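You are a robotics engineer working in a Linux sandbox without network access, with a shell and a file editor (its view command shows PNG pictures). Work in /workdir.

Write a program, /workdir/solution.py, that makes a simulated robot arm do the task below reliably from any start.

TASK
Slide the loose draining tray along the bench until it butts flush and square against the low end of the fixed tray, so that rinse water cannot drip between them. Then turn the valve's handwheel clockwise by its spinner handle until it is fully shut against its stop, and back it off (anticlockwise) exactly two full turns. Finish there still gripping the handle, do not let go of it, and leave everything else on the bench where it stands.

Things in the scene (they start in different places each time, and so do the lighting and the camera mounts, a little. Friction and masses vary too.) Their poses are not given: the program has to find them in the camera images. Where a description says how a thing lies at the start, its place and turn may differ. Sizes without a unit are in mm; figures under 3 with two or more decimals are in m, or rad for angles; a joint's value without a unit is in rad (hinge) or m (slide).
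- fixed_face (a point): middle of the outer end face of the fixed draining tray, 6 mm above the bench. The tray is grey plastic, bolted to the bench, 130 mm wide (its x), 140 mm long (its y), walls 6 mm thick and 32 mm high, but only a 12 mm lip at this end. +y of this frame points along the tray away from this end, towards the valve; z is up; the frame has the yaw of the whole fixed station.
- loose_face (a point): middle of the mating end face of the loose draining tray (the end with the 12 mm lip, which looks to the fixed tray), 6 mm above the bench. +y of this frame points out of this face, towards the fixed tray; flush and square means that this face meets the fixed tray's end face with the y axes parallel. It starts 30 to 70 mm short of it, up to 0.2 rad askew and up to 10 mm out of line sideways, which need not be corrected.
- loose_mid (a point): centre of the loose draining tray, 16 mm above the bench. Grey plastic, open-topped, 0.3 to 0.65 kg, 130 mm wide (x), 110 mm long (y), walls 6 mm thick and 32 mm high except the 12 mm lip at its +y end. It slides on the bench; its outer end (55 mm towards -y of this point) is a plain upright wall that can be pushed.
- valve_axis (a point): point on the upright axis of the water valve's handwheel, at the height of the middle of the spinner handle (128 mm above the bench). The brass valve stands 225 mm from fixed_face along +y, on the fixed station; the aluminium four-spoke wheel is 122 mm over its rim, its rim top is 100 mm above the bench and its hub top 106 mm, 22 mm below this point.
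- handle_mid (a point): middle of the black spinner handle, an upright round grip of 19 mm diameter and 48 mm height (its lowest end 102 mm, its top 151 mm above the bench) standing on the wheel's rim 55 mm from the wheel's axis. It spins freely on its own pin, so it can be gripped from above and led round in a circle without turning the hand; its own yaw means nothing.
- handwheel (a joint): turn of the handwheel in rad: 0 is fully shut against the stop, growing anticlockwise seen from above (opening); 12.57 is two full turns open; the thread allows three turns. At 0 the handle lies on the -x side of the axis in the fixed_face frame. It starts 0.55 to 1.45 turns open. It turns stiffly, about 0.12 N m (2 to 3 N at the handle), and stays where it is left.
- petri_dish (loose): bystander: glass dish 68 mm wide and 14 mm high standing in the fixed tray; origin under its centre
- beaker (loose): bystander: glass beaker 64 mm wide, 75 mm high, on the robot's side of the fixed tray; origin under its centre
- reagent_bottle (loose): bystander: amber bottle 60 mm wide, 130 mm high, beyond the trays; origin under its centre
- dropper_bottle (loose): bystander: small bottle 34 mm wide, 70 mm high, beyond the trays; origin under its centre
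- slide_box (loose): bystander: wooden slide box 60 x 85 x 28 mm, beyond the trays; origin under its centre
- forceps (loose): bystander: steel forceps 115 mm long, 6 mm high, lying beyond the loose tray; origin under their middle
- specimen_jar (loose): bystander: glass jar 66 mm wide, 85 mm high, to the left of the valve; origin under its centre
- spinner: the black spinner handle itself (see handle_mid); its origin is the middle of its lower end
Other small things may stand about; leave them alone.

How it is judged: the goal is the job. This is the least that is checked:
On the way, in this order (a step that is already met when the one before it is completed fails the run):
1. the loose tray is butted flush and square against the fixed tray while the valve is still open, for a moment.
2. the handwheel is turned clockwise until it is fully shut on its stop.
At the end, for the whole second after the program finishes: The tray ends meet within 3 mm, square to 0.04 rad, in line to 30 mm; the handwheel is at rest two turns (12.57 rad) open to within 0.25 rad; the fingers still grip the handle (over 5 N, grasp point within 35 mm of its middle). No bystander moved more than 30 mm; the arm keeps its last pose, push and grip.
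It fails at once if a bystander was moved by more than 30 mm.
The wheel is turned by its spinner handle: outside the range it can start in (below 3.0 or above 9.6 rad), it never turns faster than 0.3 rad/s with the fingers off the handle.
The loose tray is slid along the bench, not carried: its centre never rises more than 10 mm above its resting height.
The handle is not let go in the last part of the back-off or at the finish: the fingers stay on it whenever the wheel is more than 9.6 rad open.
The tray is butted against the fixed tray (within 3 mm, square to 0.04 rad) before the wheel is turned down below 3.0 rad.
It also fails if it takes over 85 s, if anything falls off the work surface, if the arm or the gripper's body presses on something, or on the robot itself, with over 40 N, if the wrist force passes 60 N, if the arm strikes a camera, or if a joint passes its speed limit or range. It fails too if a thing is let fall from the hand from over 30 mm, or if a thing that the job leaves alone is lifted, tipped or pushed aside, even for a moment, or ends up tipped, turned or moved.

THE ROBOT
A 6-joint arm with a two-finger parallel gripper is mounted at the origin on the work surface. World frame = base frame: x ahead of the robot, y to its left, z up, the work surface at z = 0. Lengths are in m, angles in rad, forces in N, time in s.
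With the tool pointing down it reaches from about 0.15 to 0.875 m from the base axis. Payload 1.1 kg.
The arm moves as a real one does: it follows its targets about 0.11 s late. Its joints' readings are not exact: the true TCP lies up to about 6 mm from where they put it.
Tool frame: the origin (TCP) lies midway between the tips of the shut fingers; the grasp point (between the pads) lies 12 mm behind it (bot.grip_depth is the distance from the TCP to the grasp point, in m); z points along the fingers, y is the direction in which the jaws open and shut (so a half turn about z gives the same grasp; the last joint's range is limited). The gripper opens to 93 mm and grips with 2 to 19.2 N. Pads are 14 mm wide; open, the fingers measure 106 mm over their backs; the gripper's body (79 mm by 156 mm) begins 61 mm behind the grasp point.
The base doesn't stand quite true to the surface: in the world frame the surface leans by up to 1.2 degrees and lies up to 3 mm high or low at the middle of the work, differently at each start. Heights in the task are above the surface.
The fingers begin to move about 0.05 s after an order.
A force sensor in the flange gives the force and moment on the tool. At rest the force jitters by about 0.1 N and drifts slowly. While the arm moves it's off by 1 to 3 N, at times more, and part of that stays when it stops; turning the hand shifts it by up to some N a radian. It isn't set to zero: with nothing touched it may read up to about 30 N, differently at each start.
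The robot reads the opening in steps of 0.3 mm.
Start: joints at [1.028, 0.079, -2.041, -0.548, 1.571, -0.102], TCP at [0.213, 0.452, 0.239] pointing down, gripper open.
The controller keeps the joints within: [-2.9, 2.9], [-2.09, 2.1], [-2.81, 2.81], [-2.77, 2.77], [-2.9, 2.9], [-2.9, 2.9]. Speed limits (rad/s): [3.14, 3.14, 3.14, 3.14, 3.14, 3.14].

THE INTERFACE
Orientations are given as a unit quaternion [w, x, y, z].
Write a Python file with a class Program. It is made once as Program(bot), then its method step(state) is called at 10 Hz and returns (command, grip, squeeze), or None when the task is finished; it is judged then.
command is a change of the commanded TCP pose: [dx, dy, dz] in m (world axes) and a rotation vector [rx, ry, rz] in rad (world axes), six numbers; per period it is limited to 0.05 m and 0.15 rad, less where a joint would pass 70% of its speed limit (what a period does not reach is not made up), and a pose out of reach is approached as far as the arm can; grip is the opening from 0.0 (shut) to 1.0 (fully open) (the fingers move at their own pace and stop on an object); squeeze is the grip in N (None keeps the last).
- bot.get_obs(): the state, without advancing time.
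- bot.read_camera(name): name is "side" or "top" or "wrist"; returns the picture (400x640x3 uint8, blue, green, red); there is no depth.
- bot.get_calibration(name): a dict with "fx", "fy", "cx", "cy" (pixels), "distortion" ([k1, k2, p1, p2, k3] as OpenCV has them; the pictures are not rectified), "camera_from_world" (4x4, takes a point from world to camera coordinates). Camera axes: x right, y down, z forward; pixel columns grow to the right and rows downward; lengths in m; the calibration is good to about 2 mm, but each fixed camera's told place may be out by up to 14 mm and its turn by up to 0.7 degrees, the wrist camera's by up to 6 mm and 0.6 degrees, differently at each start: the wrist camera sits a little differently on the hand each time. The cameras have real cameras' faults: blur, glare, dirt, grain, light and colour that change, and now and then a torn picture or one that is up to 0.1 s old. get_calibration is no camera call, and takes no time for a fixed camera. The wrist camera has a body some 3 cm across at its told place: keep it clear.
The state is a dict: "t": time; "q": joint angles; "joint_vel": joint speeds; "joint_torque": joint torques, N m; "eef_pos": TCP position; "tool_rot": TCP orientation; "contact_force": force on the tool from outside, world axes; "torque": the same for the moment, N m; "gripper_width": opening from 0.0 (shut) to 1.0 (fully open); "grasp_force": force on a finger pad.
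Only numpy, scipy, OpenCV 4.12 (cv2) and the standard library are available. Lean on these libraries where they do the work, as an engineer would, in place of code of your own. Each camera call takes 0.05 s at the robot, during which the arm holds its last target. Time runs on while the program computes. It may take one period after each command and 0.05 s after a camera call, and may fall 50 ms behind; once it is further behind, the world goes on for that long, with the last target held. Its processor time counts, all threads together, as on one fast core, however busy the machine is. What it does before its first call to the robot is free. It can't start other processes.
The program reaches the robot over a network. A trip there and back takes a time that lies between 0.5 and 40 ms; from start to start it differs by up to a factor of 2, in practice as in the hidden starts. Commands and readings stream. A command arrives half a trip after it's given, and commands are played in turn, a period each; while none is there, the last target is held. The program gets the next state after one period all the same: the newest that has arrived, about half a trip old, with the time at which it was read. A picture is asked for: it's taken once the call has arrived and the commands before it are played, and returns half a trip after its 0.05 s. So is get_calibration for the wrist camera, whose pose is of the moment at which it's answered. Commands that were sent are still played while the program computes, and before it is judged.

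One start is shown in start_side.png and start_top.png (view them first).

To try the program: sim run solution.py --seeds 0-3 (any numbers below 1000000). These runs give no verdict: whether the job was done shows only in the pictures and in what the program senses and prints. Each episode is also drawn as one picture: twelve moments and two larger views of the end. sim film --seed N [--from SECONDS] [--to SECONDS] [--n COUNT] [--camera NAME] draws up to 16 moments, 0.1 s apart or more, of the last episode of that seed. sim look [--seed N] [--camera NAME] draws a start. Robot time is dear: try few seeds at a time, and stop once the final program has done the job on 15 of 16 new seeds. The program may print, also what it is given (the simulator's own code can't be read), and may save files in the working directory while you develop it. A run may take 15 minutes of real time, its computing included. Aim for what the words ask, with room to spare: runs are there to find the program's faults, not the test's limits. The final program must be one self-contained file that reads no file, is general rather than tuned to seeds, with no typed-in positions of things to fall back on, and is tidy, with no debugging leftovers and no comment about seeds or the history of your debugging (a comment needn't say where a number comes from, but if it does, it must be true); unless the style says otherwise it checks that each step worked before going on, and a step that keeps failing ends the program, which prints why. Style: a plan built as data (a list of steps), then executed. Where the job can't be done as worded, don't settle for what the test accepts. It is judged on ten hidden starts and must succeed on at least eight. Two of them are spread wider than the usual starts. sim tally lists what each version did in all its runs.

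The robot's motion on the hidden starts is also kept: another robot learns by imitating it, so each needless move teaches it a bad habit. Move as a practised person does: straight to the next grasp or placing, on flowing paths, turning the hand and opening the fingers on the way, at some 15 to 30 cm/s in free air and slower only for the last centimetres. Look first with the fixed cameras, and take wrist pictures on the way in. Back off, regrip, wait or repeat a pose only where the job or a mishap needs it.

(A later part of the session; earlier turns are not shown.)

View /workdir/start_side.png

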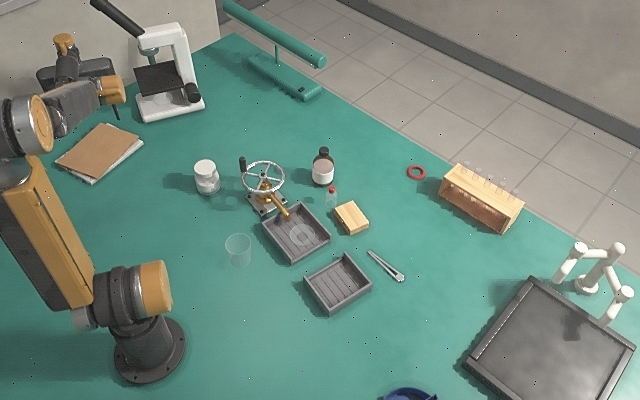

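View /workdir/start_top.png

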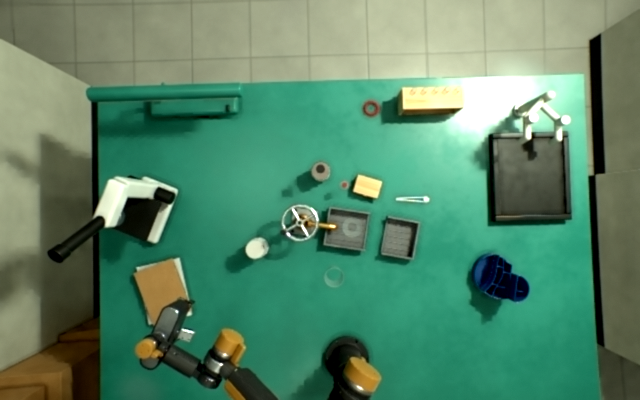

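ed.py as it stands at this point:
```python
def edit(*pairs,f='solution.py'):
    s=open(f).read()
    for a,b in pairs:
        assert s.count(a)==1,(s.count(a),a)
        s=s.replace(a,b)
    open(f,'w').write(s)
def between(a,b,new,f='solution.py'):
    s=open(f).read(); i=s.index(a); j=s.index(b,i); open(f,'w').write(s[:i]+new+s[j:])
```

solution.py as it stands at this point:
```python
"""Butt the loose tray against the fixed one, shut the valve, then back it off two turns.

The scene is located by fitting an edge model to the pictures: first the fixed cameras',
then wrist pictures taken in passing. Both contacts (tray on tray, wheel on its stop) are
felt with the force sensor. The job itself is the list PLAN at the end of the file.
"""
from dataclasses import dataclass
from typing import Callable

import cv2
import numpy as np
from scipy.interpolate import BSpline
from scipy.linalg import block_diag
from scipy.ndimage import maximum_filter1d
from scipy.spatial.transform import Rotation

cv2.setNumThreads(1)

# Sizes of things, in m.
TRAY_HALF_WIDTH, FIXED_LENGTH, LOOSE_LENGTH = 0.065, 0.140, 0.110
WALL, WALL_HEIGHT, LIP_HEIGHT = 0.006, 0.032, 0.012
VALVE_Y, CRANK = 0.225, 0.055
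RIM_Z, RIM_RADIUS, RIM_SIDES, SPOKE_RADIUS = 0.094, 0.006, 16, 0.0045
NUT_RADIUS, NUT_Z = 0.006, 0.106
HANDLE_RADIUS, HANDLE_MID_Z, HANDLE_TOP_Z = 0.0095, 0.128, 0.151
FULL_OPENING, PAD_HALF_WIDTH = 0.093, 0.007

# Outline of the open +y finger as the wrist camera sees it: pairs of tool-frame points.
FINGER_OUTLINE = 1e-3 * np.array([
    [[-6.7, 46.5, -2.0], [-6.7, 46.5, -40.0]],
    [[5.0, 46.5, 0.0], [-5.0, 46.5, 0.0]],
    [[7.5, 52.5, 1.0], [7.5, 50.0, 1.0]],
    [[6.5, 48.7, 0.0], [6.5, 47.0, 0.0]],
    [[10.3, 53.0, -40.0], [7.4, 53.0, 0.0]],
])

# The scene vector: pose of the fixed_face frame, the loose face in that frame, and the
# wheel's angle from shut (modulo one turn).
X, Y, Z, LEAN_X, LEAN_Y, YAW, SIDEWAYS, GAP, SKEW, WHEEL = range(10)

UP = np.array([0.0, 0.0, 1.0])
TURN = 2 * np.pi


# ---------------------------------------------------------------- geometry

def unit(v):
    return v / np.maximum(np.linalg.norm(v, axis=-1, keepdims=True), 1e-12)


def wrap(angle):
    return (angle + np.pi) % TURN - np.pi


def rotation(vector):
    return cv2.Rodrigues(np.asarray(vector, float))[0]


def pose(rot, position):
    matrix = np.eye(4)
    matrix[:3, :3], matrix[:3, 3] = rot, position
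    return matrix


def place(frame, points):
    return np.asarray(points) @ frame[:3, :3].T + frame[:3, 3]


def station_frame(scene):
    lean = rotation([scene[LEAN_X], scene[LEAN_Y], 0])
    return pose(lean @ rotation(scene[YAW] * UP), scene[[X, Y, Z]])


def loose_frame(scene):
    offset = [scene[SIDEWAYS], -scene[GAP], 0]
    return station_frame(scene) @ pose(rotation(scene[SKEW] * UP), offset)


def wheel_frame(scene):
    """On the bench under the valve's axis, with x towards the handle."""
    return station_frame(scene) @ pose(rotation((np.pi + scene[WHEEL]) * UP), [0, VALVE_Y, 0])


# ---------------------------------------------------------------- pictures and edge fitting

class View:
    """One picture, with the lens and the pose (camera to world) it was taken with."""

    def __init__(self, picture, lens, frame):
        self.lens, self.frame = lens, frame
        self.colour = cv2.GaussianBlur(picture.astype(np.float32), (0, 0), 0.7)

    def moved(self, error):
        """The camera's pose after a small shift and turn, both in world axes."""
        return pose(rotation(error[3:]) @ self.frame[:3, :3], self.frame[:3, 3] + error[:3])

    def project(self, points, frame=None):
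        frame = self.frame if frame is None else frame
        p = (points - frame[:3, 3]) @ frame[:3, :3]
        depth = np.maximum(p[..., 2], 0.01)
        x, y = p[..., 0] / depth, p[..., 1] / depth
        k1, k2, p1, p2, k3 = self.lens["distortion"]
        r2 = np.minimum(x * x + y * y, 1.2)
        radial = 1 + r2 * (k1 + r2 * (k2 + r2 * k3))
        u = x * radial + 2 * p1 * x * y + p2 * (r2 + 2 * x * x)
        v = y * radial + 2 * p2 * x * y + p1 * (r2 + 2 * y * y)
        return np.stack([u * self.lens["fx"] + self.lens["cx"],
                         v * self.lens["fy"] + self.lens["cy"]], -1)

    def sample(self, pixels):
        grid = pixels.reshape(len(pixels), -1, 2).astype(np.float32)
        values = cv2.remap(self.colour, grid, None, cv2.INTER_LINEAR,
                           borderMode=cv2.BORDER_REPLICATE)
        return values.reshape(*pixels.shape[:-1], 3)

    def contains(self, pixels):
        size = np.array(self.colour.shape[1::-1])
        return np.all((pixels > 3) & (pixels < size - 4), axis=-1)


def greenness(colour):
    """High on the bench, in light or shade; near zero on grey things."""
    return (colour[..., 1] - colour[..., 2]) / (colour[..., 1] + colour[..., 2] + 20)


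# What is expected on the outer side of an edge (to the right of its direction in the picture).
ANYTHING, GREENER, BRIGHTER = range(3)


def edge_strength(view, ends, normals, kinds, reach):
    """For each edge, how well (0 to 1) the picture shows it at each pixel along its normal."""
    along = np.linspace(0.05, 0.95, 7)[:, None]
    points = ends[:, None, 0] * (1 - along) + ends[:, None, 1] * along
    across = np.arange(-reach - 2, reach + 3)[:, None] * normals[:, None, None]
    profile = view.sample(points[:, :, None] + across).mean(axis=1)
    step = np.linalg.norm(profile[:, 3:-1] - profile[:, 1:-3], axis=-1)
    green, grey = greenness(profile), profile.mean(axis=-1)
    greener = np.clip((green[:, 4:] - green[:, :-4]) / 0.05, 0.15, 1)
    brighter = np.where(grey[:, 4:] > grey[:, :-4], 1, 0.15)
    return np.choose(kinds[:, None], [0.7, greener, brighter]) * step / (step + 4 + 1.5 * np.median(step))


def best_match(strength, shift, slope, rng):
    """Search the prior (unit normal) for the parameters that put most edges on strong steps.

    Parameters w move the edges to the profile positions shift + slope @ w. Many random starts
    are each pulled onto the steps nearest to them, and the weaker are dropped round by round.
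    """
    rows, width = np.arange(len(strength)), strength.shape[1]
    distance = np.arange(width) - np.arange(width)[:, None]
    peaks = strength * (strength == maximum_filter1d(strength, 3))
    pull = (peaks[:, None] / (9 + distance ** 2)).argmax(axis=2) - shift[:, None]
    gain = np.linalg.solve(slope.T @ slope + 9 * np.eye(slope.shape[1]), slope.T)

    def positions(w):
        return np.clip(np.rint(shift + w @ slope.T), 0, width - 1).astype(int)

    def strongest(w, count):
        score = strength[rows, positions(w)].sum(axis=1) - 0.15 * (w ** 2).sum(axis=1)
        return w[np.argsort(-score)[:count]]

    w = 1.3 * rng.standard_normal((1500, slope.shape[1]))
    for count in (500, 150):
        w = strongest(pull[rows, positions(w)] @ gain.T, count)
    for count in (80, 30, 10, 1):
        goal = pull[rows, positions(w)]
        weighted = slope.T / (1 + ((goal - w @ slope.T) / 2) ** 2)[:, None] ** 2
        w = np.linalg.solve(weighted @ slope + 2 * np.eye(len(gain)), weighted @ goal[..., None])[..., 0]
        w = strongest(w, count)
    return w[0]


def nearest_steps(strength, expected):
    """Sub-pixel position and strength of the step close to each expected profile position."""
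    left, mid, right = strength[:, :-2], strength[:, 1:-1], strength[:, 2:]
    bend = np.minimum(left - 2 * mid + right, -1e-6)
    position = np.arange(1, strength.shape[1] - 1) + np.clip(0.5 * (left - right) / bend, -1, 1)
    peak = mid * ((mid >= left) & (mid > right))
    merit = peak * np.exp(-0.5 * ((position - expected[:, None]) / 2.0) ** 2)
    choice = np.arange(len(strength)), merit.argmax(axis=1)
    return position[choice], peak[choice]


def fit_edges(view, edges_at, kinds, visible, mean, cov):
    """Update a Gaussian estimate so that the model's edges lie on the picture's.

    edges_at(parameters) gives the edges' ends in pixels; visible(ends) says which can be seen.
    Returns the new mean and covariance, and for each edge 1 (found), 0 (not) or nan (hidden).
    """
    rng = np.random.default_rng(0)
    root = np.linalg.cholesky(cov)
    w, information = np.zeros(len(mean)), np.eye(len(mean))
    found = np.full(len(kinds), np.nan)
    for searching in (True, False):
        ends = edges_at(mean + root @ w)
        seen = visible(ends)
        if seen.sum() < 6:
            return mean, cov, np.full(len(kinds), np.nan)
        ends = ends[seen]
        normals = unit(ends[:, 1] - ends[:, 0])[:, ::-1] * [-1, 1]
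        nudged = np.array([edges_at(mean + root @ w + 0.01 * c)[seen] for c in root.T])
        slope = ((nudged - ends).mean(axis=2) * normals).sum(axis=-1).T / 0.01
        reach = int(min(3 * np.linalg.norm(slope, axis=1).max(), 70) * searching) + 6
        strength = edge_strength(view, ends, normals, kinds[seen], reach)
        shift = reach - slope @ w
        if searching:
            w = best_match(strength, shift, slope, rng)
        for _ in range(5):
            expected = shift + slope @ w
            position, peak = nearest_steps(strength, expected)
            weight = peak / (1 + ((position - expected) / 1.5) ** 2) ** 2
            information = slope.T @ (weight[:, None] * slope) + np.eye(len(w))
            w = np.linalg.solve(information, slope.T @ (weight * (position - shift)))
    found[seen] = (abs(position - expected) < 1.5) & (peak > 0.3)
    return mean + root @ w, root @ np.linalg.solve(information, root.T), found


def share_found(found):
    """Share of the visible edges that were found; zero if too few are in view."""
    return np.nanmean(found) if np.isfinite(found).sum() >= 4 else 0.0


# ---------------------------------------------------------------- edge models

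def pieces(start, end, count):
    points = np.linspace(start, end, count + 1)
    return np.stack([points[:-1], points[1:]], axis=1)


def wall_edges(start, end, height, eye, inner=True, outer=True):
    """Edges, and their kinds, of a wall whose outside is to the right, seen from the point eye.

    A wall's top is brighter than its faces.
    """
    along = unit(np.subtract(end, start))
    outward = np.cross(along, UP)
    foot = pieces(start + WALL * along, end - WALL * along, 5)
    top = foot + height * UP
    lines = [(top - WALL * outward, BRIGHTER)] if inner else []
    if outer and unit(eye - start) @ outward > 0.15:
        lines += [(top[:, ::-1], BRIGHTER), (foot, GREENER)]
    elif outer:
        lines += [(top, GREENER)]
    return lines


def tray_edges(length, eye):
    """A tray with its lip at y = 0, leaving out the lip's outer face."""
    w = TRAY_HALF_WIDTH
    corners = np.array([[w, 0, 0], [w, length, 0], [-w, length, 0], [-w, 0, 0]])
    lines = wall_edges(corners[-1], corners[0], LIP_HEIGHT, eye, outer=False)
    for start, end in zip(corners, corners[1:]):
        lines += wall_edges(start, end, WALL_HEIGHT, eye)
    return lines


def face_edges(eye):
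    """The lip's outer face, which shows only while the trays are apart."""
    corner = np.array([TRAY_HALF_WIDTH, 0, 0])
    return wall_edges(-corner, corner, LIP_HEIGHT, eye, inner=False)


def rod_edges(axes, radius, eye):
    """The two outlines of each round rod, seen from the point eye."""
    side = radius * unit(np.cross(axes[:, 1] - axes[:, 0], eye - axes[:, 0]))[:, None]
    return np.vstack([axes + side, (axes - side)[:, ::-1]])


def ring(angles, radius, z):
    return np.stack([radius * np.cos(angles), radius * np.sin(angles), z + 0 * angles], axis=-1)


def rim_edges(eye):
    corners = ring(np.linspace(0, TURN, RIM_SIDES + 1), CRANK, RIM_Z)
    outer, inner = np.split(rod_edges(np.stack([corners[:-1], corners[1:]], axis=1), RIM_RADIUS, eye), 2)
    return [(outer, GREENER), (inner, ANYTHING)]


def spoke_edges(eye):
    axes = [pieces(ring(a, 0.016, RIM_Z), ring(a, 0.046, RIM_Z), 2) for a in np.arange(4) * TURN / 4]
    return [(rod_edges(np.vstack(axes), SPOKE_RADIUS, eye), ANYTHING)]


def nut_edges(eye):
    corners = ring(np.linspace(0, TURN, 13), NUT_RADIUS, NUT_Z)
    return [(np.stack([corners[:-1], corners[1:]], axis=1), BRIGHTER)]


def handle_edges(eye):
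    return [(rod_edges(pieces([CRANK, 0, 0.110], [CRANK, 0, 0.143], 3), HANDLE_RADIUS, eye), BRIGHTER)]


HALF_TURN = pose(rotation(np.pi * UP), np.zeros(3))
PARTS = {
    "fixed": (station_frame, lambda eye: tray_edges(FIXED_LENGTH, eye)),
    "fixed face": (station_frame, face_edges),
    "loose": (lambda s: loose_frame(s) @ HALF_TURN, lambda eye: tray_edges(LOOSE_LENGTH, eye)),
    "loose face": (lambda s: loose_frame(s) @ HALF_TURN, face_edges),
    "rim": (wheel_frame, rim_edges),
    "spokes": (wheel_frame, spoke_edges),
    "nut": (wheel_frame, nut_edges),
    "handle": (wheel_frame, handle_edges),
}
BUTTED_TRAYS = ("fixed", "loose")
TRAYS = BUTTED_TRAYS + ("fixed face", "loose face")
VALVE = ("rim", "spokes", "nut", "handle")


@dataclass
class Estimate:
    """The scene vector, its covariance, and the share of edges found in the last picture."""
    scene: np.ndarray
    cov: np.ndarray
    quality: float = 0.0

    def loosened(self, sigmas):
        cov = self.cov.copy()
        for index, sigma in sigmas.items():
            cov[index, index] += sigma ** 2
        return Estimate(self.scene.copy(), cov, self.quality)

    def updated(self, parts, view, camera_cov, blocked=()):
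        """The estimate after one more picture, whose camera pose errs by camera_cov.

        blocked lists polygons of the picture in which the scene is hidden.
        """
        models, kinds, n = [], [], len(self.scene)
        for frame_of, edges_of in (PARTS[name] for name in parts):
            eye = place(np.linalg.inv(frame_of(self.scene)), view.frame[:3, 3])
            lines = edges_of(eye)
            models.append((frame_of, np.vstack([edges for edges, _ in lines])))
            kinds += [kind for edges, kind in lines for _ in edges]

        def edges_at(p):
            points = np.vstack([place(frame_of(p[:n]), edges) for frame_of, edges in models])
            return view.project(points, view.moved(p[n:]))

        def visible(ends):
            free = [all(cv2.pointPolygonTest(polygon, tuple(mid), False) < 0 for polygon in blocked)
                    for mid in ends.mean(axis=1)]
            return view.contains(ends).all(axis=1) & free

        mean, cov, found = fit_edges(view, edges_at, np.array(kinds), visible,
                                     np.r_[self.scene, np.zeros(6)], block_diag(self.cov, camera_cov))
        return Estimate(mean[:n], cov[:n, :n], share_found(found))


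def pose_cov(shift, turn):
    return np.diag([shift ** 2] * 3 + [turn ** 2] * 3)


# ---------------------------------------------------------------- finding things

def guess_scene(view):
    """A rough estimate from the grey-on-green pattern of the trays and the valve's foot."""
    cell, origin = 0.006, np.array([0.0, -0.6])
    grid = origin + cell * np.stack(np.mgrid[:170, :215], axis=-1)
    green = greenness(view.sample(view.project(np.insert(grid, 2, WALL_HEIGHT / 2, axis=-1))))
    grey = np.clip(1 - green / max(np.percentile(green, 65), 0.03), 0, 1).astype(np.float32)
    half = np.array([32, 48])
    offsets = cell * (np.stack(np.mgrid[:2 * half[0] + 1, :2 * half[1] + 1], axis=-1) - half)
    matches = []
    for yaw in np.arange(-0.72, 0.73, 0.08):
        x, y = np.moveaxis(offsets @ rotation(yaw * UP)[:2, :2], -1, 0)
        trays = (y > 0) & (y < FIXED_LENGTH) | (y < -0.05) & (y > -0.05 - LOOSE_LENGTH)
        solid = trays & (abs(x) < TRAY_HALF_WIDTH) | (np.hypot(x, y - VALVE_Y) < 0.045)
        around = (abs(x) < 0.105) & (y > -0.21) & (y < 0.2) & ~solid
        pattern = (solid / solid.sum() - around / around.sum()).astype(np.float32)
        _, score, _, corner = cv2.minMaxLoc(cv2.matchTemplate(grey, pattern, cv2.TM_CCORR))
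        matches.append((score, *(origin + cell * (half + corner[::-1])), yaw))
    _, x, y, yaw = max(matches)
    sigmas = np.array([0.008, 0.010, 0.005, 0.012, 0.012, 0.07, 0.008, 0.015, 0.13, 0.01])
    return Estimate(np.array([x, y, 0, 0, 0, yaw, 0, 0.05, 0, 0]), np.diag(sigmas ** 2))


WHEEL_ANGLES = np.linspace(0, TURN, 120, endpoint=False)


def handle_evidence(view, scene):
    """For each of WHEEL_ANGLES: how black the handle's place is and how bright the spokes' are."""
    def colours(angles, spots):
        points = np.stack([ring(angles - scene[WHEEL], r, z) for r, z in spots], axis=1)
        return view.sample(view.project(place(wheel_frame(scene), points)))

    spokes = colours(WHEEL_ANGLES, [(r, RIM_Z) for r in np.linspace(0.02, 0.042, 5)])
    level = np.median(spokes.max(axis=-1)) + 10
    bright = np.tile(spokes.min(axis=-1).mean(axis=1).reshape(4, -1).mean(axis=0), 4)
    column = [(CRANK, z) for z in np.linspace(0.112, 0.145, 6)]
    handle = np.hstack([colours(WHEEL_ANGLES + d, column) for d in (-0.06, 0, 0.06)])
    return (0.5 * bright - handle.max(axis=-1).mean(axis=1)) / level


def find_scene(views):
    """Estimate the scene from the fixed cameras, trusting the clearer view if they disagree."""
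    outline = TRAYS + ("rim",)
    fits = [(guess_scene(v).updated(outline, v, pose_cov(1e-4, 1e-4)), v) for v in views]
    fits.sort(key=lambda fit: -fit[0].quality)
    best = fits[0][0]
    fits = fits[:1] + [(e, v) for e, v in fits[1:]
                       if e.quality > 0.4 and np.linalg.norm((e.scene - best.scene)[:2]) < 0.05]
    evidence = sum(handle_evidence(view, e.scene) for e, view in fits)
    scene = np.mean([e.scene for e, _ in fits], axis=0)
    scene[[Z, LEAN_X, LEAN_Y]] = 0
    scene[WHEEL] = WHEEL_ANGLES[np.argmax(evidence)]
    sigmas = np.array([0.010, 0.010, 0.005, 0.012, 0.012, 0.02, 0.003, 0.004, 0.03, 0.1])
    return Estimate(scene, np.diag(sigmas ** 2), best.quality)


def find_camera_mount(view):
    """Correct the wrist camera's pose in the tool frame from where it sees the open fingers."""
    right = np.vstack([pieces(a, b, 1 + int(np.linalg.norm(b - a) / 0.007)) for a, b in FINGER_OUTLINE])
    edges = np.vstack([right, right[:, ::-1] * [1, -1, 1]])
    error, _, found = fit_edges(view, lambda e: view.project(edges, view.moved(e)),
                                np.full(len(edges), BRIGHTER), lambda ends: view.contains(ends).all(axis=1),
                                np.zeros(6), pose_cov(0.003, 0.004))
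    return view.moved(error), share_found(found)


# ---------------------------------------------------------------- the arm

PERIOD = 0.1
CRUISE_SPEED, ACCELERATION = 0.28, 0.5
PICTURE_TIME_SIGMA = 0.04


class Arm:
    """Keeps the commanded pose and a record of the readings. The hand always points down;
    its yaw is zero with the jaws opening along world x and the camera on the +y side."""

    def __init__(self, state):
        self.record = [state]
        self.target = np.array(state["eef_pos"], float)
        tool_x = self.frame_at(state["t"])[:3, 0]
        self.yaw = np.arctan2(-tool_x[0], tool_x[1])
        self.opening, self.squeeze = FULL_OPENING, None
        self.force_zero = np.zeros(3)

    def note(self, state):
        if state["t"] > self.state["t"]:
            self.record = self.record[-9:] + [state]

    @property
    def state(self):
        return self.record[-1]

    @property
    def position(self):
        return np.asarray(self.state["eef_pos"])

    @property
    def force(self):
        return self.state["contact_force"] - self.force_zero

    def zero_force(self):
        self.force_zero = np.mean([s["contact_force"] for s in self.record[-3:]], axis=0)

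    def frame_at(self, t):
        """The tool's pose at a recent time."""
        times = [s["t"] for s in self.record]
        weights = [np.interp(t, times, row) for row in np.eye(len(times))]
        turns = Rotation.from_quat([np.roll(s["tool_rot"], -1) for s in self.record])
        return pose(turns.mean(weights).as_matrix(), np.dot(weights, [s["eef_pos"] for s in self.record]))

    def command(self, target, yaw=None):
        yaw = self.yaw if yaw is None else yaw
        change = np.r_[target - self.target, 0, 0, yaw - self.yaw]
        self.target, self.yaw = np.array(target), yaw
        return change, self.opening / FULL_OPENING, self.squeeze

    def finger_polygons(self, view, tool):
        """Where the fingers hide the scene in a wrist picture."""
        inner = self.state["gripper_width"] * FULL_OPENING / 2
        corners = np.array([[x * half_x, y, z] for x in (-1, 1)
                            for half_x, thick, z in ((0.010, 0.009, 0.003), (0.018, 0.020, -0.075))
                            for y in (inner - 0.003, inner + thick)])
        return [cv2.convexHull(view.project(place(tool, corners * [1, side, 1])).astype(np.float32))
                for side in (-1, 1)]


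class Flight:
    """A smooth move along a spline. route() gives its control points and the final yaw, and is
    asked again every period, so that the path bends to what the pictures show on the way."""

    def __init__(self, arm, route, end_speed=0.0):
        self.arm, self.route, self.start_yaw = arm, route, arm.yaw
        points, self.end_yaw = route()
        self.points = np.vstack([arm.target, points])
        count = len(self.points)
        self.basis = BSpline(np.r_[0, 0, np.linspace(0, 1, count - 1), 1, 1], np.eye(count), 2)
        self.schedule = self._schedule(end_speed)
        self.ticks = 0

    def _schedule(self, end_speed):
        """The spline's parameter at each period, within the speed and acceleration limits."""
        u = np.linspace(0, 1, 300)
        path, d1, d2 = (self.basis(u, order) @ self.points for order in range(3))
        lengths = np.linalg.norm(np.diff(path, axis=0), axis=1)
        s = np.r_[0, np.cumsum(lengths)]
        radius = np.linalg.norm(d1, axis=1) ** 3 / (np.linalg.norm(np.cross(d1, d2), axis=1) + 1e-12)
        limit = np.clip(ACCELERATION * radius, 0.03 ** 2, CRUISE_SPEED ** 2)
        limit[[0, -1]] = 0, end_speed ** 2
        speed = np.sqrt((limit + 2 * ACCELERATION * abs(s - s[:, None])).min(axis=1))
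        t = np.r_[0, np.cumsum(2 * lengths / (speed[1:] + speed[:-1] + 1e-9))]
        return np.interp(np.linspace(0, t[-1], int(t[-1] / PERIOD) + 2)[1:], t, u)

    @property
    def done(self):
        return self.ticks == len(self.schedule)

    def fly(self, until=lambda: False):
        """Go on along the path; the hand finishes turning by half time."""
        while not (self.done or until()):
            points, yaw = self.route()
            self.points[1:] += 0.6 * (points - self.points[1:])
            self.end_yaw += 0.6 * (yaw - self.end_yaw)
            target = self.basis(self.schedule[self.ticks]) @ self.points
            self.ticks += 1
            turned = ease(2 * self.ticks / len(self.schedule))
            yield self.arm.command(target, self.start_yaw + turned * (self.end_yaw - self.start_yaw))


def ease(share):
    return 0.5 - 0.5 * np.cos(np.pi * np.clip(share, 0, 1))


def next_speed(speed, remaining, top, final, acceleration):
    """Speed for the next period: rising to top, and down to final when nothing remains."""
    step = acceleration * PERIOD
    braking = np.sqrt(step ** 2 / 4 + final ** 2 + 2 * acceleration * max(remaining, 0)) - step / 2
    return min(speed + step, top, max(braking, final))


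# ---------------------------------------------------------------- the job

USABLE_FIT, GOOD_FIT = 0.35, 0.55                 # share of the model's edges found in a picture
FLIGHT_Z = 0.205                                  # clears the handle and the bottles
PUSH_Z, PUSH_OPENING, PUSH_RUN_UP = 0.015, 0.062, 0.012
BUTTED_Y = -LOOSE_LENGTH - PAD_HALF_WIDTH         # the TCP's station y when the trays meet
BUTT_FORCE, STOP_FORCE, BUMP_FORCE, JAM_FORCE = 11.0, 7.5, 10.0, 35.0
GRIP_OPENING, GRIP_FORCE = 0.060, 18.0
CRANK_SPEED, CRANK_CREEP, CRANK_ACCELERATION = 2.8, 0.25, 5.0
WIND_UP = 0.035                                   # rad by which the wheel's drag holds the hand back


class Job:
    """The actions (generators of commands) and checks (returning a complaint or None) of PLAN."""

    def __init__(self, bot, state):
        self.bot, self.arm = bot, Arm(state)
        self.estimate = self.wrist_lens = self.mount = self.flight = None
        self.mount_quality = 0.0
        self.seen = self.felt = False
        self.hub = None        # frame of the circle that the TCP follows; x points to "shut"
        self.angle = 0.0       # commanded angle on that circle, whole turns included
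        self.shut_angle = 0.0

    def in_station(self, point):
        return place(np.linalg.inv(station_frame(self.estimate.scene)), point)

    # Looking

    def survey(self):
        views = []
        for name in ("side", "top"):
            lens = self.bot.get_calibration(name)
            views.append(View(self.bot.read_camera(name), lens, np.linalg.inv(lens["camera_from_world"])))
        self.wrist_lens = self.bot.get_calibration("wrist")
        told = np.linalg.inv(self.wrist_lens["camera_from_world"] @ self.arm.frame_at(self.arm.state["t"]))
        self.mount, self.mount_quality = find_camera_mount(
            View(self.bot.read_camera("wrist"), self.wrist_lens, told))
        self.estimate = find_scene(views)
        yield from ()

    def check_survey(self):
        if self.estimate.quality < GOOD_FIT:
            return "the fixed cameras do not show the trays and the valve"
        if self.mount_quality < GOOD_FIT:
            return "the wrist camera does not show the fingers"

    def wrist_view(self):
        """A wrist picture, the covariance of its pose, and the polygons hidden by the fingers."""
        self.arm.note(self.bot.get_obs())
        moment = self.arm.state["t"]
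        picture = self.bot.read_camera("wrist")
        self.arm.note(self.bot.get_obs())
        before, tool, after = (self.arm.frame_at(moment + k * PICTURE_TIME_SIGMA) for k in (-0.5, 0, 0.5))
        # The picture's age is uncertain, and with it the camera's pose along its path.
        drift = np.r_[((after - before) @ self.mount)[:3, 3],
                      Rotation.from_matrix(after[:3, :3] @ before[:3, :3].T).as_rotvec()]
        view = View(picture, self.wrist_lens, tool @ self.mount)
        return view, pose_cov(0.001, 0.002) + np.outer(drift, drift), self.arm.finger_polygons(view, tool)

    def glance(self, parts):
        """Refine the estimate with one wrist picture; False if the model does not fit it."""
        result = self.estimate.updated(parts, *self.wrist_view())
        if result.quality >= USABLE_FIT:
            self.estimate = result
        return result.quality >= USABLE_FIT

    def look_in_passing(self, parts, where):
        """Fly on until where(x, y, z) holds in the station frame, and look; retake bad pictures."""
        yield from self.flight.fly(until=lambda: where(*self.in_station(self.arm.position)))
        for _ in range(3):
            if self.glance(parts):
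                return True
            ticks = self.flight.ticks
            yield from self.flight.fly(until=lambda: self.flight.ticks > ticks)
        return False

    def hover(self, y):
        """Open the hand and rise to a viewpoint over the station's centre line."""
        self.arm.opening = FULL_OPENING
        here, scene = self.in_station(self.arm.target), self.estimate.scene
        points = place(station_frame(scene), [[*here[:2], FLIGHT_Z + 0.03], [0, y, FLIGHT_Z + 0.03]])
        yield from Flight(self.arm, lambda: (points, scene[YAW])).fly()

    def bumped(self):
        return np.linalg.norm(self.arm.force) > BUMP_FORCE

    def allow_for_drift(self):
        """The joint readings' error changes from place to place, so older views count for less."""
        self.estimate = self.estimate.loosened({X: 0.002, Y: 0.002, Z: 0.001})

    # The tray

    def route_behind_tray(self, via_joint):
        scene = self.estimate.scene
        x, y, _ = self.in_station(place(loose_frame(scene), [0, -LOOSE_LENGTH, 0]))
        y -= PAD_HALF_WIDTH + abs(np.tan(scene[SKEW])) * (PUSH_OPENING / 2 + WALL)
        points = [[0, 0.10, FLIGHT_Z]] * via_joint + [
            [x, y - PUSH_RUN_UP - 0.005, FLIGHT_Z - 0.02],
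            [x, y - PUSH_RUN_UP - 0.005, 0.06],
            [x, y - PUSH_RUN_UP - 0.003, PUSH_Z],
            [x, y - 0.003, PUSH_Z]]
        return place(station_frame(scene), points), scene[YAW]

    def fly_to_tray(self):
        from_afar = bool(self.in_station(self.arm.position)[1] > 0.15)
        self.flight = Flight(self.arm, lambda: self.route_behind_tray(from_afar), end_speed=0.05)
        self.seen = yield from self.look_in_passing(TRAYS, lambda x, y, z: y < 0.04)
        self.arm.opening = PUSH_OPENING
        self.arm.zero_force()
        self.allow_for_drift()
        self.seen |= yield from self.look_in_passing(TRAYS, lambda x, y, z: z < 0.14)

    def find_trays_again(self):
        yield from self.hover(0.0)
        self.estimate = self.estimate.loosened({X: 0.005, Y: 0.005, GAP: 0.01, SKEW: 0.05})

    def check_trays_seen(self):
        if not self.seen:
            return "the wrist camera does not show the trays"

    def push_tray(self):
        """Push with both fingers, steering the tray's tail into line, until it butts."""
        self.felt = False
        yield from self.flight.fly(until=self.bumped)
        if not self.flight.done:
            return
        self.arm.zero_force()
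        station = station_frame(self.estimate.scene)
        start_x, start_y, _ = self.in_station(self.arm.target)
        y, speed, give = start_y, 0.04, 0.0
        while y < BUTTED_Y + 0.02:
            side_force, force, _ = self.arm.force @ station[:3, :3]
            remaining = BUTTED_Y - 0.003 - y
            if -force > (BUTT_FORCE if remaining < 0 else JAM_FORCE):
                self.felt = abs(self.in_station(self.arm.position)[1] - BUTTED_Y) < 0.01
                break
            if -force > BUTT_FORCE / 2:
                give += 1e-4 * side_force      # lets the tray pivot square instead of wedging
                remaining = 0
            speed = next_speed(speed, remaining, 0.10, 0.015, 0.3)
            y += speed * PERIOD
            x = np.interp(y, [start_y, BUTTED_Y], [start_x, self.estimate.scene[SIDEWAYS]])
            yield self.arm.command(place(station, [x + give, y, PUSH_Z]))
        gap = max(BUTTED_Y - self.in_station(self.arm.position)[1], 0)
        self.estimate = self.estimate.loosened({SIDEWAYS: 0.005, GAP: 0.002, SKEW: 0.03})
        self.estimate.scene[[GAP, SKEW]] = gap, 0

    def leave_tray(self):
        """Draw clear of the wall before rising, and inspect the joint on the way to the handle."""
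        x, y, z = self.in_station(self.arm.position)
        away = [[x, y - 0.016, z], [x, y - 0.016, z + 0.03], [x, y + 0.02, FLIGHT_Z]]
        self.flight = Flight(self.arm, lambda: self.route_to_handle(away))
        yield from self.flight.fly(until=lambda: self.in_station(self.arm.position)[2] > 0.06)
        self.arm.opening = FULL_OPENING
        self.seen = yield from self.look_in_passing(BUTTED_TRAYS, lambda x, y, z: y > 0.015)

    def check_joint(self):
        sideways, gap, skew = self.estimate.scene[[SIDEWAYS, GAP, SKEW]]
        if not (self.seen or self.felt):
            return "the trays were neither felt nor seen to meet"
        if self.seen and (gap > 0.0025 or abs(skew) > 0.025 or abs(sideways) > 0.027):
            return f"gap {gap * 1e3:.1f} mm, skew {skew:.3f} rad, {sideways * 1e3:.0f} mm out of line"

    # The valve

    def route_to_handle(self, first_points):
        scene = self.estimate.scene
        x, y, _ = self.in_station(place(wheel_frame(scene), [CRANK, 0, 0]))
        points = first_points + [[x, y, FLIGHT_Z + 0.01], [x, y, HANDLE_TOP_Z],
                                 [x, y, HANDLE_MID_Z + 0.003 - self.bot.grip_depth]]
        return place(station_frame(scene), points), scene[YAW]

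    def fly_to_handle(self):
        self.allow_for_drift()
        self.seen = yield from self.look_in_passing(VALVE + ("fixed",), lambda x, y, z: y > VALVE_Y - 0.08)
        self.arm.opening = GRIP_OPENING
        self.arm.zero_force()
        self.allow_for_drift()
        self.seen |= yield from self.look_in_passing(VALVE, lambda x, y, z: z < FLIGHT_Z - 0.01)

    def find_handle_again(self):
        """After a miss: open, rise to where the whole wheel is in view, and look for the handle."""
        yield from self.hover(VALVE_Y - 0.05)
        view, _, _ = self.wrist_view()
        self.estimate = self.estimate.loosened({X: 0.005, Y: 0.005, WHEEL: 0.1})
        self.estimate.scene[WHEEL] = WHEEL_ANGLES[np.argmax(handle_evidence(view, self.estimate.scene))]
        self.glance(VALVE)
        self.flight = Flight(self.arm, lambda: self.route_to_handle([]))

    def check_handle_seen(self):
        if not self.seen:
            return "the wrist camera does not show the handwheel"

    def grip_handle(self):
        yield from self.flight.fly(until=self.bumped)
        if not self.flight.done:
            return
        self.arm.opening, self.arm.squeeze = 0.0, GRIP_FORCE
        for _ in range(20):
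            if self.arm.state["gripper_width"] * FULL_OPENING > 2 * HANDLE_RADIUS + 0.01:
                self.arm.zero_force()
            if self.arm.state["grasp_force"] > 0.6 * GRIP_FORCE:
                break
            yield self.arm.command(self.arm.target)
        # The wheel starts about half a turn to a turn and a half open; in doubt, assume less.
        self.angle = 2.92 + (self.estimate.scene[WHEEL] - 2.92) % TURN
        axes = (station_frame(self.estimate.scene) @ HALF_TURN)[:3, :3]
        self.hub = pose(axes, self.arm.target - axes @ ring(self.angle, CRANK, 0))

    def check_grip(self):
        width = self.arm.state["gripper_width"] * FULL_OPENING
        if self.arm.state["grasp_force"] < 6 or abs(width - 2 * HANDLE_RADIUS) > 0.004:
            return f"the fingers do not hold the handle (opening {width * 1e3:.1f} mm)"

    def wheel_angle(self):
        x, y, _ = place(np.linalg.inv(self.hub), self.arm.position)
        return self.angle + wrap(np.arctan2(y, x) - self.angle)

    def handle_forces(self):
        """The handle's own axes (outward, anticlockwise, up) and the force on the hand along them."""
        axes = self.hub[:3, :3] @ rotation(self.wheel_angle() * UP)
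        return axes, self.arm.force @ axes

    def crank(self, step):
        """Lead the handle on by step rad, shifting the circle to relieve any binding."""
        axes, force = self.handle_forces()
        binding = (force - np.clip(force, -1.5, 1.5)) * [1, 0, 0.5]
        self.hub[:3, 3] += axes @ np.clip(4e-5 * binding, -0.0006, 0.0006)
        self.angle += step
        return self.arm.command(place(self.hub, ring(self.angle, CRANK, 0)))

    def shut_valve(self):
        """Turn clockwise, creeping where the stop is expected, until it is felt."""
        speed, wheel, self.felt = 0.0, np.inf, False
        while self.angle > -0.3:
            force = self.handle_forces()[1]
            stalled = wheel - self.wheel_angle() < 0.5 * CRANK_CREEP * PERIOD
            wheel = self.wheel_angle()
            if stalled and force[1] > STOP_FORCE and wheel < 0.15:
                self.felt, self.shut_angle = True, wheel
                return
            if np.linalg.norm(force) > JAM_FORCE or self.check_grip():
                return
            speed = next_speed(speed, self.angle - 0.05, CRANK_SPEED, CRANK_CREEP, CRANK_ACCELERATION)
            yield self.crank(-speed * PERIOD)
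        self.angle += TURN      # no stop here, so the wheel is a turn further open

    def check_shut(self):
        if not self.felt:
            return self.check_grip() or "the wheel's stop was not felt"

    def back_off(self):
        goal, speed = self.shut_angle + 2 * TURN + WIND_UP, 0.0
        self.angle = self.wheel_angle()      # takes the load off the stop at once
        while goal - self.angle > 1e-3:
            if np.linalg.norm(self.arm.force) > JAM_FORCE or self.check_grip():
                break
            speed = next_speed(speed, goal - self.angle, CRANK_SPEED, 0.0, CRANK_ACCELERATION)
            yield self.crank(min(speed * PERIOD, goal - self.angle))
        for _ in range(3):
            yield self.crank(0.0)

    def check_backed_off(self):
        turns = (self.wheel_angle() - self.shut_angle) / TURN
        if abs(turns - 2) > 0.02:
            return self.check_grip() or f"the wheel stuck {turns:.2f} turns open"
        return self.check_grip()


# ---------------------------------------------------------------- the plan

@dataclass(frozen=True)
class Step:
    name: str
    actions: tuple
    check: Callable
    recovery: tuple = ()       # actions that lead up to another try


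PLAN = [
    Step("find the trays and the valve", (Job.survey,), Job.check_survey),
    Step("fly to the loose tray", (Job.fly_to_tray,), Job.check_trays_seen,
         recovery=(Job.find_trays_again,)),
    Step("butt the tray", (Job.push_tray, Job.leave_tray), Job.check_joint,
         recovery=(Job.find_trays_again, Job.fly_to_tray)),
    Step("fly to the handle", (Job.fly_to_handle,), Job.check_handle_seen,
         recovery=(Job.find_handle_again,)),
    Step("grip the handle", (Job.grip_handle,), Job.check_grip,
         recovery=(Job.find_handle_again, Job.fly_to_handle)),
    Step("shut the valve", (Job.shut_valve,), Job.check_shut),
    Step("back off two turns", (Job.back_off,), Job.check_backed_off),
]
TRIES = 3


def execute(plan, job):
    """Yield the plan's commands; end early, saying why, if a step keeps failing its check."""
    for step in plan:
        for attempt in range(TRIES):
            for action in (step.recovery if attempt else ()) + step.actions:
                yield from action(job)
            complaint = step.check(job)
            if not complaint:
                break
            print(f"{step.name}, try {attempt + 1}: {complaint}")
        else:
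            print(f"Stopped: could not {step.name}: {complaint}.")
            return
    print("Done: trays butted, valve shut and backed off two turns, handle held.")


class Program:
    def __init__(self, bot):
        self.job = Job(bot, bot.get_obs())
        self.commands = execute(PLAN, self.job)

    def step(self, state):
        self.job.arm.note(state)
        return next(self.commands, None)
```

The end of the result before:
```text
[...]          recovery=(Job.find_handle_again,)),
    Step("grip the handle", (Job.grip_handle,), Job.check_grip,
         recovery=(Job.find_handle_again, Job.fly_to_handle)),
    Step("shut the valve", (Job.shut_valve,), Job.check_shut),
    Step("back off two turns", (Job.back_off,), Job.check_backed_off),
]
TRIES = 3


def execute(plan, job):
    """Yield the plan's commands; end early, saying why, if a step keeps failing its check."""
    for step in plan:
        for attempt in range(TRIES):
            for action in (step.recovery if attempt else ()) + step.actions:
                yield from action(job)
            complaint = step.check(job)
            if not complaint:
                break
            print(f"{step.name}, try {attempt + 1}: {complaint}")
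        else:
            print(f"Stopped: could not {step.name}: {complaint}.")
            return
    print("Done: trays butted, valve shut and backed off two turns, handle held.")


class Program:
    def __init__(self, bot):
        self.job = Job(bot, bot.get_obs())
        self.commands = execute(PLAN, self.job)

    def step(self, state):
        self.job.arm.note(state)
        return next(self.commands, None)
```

```bash
cd /workdir; python3 - <<'E'
from ed import *
edit(("""        yield from self.flight.fly(until=lambda: self.in_station(self.arm.position)[2] > 0.06)
        self.arm.opening = FULL_OPENING
""",""),
("PUSH_Z, PUSH_OPENING, PUSH_RUN_UP = 0.015, 0.062, 0.012\n","WORK_OPENING = 0.062                              # for the two-finger push and round the handle\nPUSH_Z, PUSH_RUN_UP = 0.015, 0.017\n"),
("GRIP_OPENING, GRIP_FORCE = 0.060, 18.0","GRIP_FORCE = 18.0"),
("e.quality > 0.4 and","e.quality >= USABLE_FIT and"),
("""            [x, y - PUSH_RUN_UP - 0.005, FLIGHT_Z - 0.02],
            [x, y - PUSH_RUN_UP - 0.005, 0.06],
            [x, y - PUSH_RUN_UP - 0.003, PUSH_Z],""","""            [x, y - PUSH_RUN_UP, FLIGHT_Z - 0.02],
            [x, y - PUSH_RUN_UP, 0.06],
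            [x, y - PUSH_RUN_UP + 0.002, PUSH_Z],"""),
("2.8, 0.25, 5.0\n","2.8, 0.25, 5.0      # rad/s, rad/s, rad/s^2\nLEAST_START_ANGLE = 0.465 * TURN\n"),
("2.92 + (self.estimate.scene[WHEEL] - 2.92)","LEAST_START_ANGLE + (self.estimate.scene[WHEEL] - LEAST_START_ANGLE)"),
("""        self.seen = self.felt = False
""","""        self.seen = False      # the wrist camera showed what the last flight looked for
        self.felt = False      # the last guarded move ended in the expected contact
        self.joint_report = ""
"""),
("""    print("Done: trays butted, valve shut and backed off two turns, handle held.")""","""    print(f"Done: {job.summary()}.")"""))
between("    def check_joint","    # The valve",'''    def check_joint(self):
        if not self.seen:
            self.joint_report = "felt, not seen"
            return None if self.felt else "the trays were neither felt nor seen to meet"
        sideways, gap, skew = self.estimate.scene[[SIDEWAYS, GAP, SKEW]]
        self.joint_report = f"gap {gap * 1e3:.1f} mm, skew {skew:.3f} rad, offset {sideways * 1e3:.0f} mm"
        if gap > 0.0025 or abs(skew) > 0.025 or abs(sideways) > 0.027:
            return self.joint_report

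''')
between("    def check_backed_off","\n\n# ------",'''    def turns_open(self):
        return (self.wheel_angle() - self.shut_angle) / TURN

    def check_backed_off(self):
        if abs(self.turns_open() - 2) > 0.02:
            return self.check_grip() or f"the wheel stuck {self.turns_open():.2f} turns open"
        return self.check_grip()

    def summary(self):
        return (f"trays butted ({self.joint_report}); stop felt at {self.shut_angle:.3f} rad; "
                f"backed off {self.turns_open():.3f} turns; gripping with {self.arm.state['grasp_force']:.0f} N")
''')
s=open('solution.py').read().replace('PUSH_OPENING','WORK_OPENING').replace('GRIP_OPENING','WORK_OPENING');open('solution.py','w').write(s)
E
sim run solution.py --seeds 100-103; sim run solution.py --seeds 104-107
```

```text
seed 100: ran (18.02 s)
  peaks (forces smoothed over 0.04 s; joint_speed as a share of its limit): {'wrist_N': 20.14, 'joint_speed': 0.25}
  printed:
    Done: trays butted (gap 0.5 mm, skew 0.002 rad, offset 1 mm); stop felt at -0.008 rad; backed off 2.000 turns; gripping with 18 N.
seed 101: ran (19.12 s)
  peaks (forces smoothed over 0.04 s; joint_speed as a share of its limit): {'wrist_N': 16.14, 'joint_speed': 0.31}
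  printed:
    Done: trays butted (gap 0.8 mm, skew -0.000 rad, offset -2 mm); stop felt at -0.037 rad; backed off 2.004 turns; gripping with 18 N.
seed 102: ran (19.54 s)
  peaks (forces smoothed over 0.04 s; joint_speed as a share of its limit): {'wrist_N': 17.24, 'joint_speed': 0.28}
  printed:
    Done: trays butted (gap 0.2 mm, skew 0.003 rad, offset 1 mm); stop felt at -0.017 rad; backed off 2.000 turns; gripping with 18 N.
seed 103: ran (19.03 s)
  peaks (forces smoothed over 0.04 s; joint_speed as a share of its limit): {'wrist_N': 14.24, 'joint_speed': 0.33}
  printed:
    Done: trays butted (gap 0.6 mm, skew 0.002 rad, offset 4 mm); stop felt at -0.004 rad; backed off 2.003 turns; gripping with 18 N.
seed 100 drawn, picture: /workdir/pics/film_32_100.png
seed 101 drawn, picture: /workdir/pics/film_32_101.png
seed 102 drawn, picture: /workdir/pics/film_32_102.png
seed 103 drawn, picture: /workdir/pics/film_32_103.png
4 run
seed 104: ran (19.07 s)
  peaks (forces smoothed over 0.04 s; joint_speed as a share of its limit): {'wrist_N': 17.96, 'joint_speed': 0.28}
  printed:
    Done: trays butted (gap 0.4 mm, skew 0.004 rad, offset -1 mm); stop felt at -0.032 rad; backed off 2.000 turns; gripping with 18 N.
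seed 105: ran (18.82 s)
  peaks (forces smoothed over 0.04 s; joint_speed as a share of its limit): {'wrist_N': 14.67, 'joint_speed': 0.3}
  printed:
    Done: trays butted (gap 0.9 mm, skew 0.005 rad, offset -4 mm); stop felt at -0.014 rad; backed off 2.000 turns; gripping with 18 N.
seed 106: ran (19.92 s)
  peaks (forces smoothed over 0.04 s; joint_speed as a share of its limit): {'wrist_N': 19.19, 'joint_speed': 0.31}
  printed:
    Done: trays butted (gap 0.2 mm, skew -0.004 rad, offset 15 mm); stop felt at -0.007 rad; backed off 2.002 turns; gripping with 18 N.
seed 107: ran (20.12 s)
  peaks (forces smoothed over 0.04 s; joint_speed as a share of its limit): {'wrist_N': 19.08, 'joint_speed': 0.35}
  printed:
    Done: trays butted (gap 0.6 mm, skew 0.005 rad, offset -10 mm); stop felt at 0.006 rad; backed off 2.002 turns; gripping with 18 N.
seed 104 drawn, picture: /workdir/pics/film_36_104.png
seed 105 drawn, picture: /workdir/pics/film_36_105.png
seed 106 drawn, picture: /workdir/pics/film_36_106.png
seed 107 drawn, picture: /workdir/pics/film_36_107.png
4 run
```

```bash
cd /workdir; (sim run solution.py --seeds 108-111; sim run solution.py --seeds 112-115) | grep -v -E "drawn|printed"; sim tally; python3 - <<'E'
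import cv2,glob,numpy as np,dbg
I=[]
for s in range(100,116):
    im=cv2.imread(sorted(glob.glob(f'pics/film_*_{s}.png'))[-1])[675:]
    o=np.hstack([cv2.resize(im[110:,160:580],(296,240)),cv2.resize(im[130:370,760:1104],(344,240))]);cv2.putText(o,str(s),(5,20),0,.7,(0,255,255),2);I.append(o)
dbg.sheet(I,3)
E
```

View /workdir/d/m.png

```text
seed 108: ran (20.12 s)
  peaks (forces smoothed over 0.04 s; joint_speed as a share of its limit): {'wrist_N': 17.84, 'joint_speed': 0.3}
    Done: trays butted (gap 0.7 mm, skew -0.006 rad, offset -11 mm); stop felt at -0.003 rad; backed off 2.000 turns; gripping with 18 N.
seed 109: ran (18.22 s)
  peaks (forces smoothed over 0.04 s; joint_speed as a share of its limit): {'wrist_N': 15.95, 'joint_speed': 0.3}
    Done: trays butted (gap 0.9 mm, skew -0.003 rad, offset 2 mm); stop felt at -0.014 rad; backed off 1.999 turns; gripping with 18 N.
seed 110: ran (18.65 s)
  peaks (forces smoothed over 0.04 s; joint_speed as a share of its limit): {'wrist_N': 15.43, 'joint_speed': 0.3}
    Done: trays butted (gap 0.6 mm, skew -0.000 rad, offset -9 mm); stop felt at -0.015 rad; backed off 1.998 turns; gripping with 18 N.
seed 111: ran (19.55 s)
  peaks (forces smoothed over 0.04 s; joint_speed as a share of its limit): {'wrist_N': 15.64, 'joint_speed': 0.31}
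    Done: trays butted (gap 0.8 mm, skew 0.004 rad, offset -4 mm); stop felt at -0.006 rad; backed off 2.003 turns; gripping with 18 N.
4 run
seed 112: ran (18.62 s)
  peaks (forces smoothed over 0.04 s; joint_speed as a share of its limit): {'wrist_N': 14.71, 'joint_speed': 0.24}
    Done: trays butted (gap 0.6 mm, skew -0.002 rad, offset -5 mm); stop felt at -0.006 rad; backed off 2.001 turns; gripping with 18 N.
seed 113: ran (19.54 s)
  peaks (forces smoothed over 0.04 s; joint_speed as a share of its limit): {'wrist_N': 18.6, 'joint_speed': 0.33}
    Done: trays butted (gap 0.2 mm, skew 0.002 rad, offset 5 mm); stop felt at -0.015 rad; backed off 2.003 turns; gripping with 18 N.
seed 114: ran (18.42 s)
  peaks (forces smoothed over 0.04 s; joint_speed as a share of its limit): {'wrist_N': 18.46, 'joint_speed': 0.36}
    Done: trays butted (gap 0.9 mm, skew -0.003 rad, offset 2 mm); stop felt at -0.007 rad; backed off 2.003 turns; gripping with 18 N.
seed 115: ran (19.54 s)
  peaks (forces smoothed over 0.04 s; joint_speed as a share of its limit): {'wrist_N': 13.72, 'joint_speed': 0.32}
    Done: trays butted (gap 1.3 mm, skew 0.005 rad, offset -8 mm); stop felt at -0.003 rad; backed off 2.004 turns; gripping with 18 N.
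4 run
version 1, p0.py: 1 runs, on seeds 0; peak wrist force 0 N, highest fall 0 mm, largest shift of a thing to be left alone 0 mm
version 2, p1.py: 1 runs, on seeds 0; peak wrist force 1 N, highest fall 0 mm, largest shift of a thing to be left alone 0 mm
version 3, p0.py: 16 runs, on seeds 0-15; peak wrist force 0 N, highest fall 0 mm, largest shift of a thing to be left alone 0 mm
version 4, dev.py: 1 runs, on seeds 0; peak wrist force 19 N, highest fall 1 mm, largest shift of a thing to be left alone 0 mm
version 5, dev.py: 1 runs, on seeds 0; peak wrist force 23 N, highest fall 0 mm, largest shift of a thing to be left alone 0 mm
version 6, dev.py: 5 runs, on seeds 1-3,11,13; peak wrist force 23 N, highest fall 0 mm, largest shift of a thing to be left alone 0 mm
version 7, dev.py: 1 runs, on seeds 6; peak wrist force 16 N, highest fall 0 mm, largest shift of a thing to be left alone 0 mm
version 8, dev.py: 2 runs, on seeds 8-9; peak wrist force 21 N, highest fall 0 mm, largest shift of a thing to be left alone 0 mm
version 9, solution.py as it stands: 16 runs, on seeds 100-115; peak wrist force 20 N, highest fall 0 mm, largest shift of a thing to be left alone 0 mm
```

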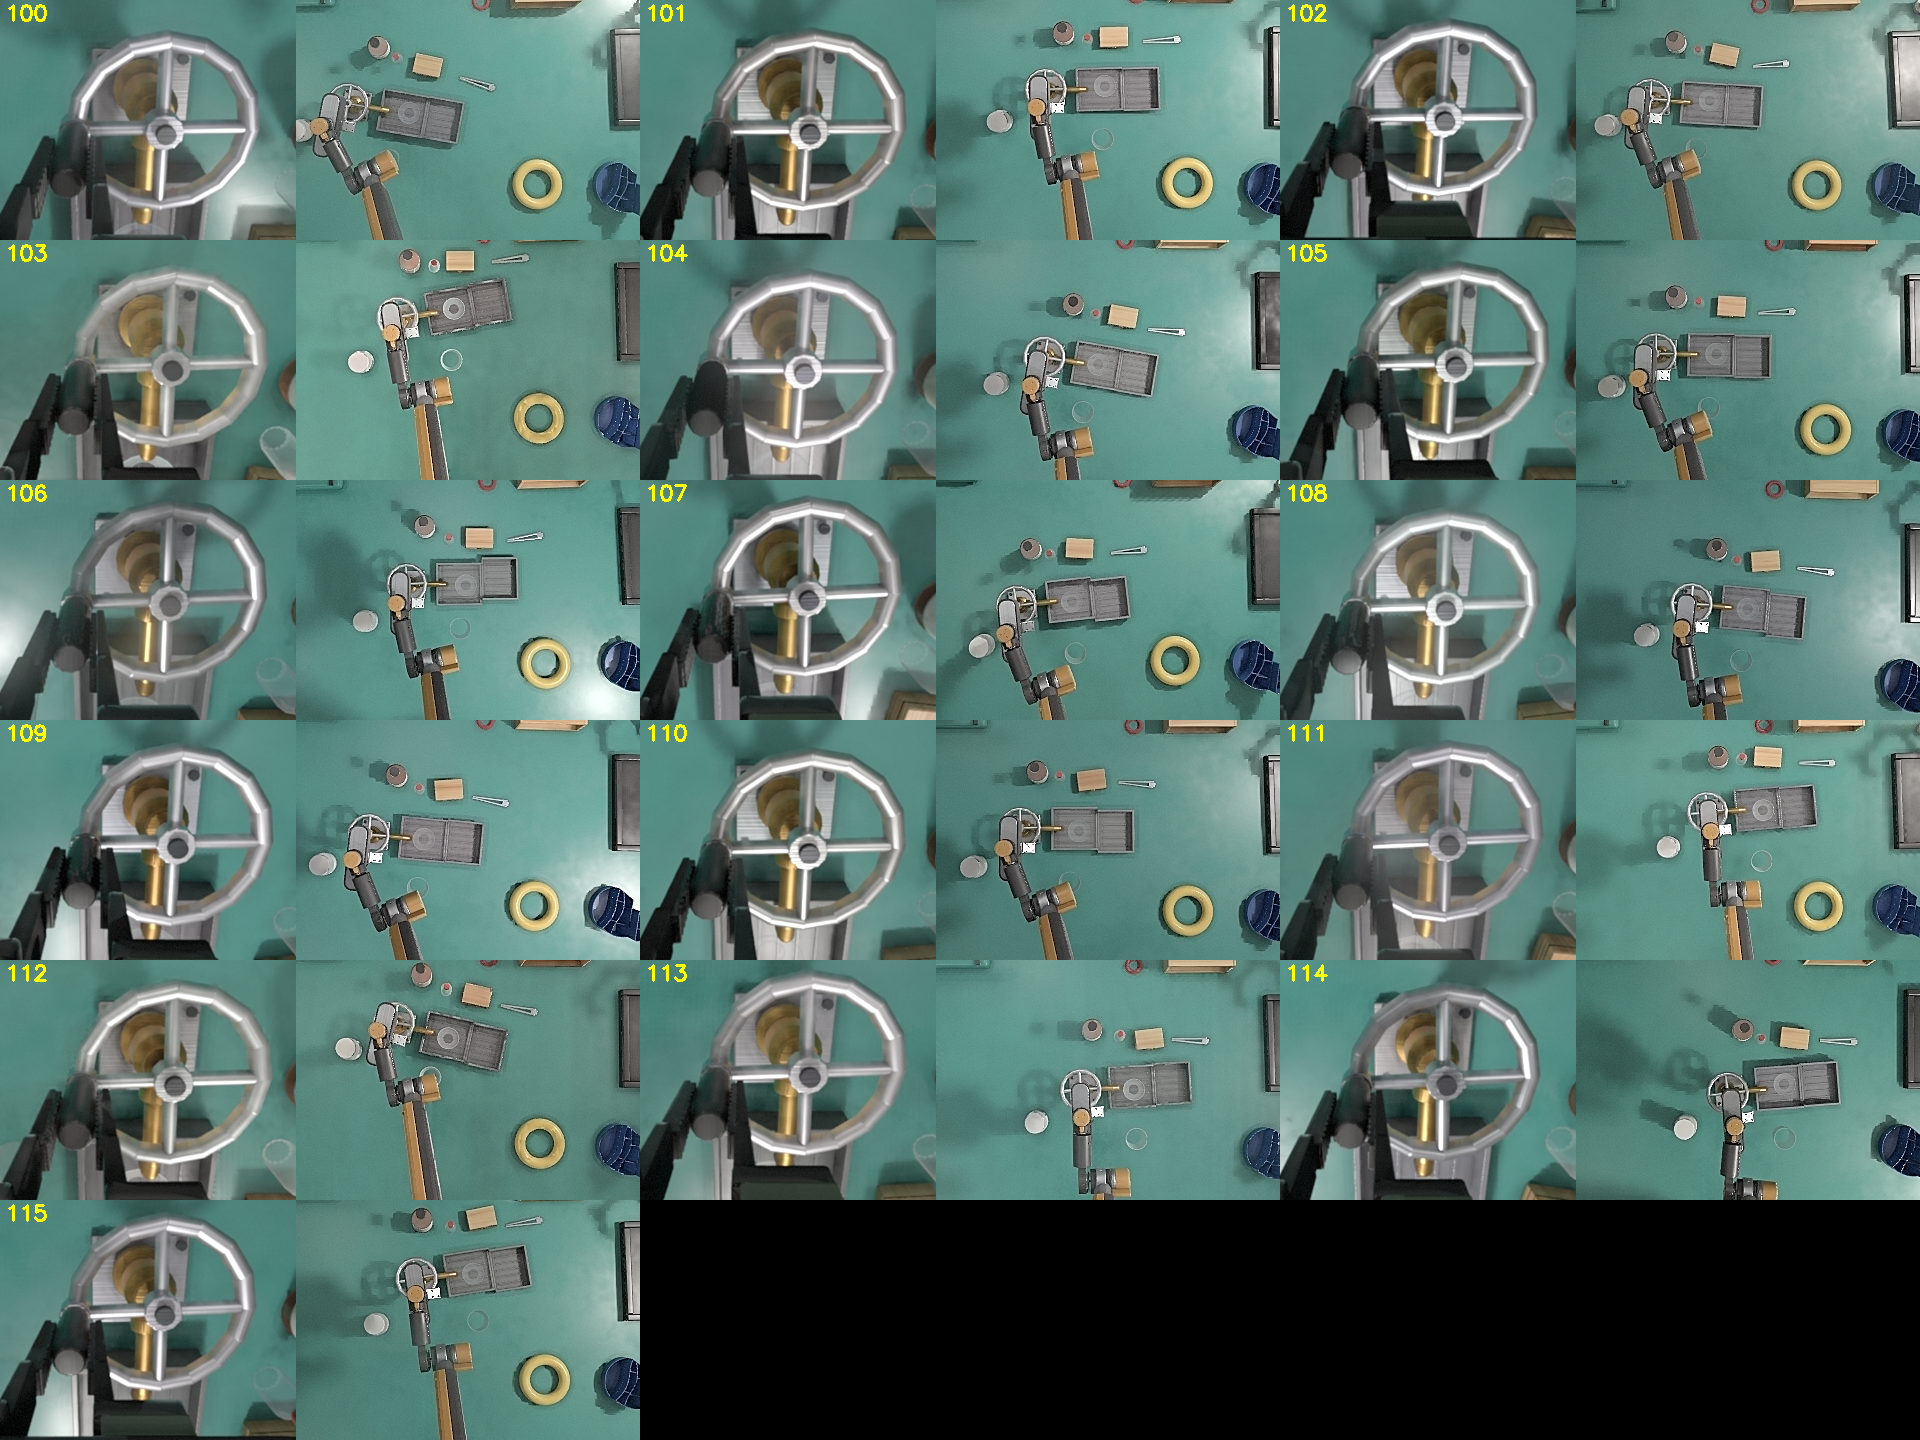

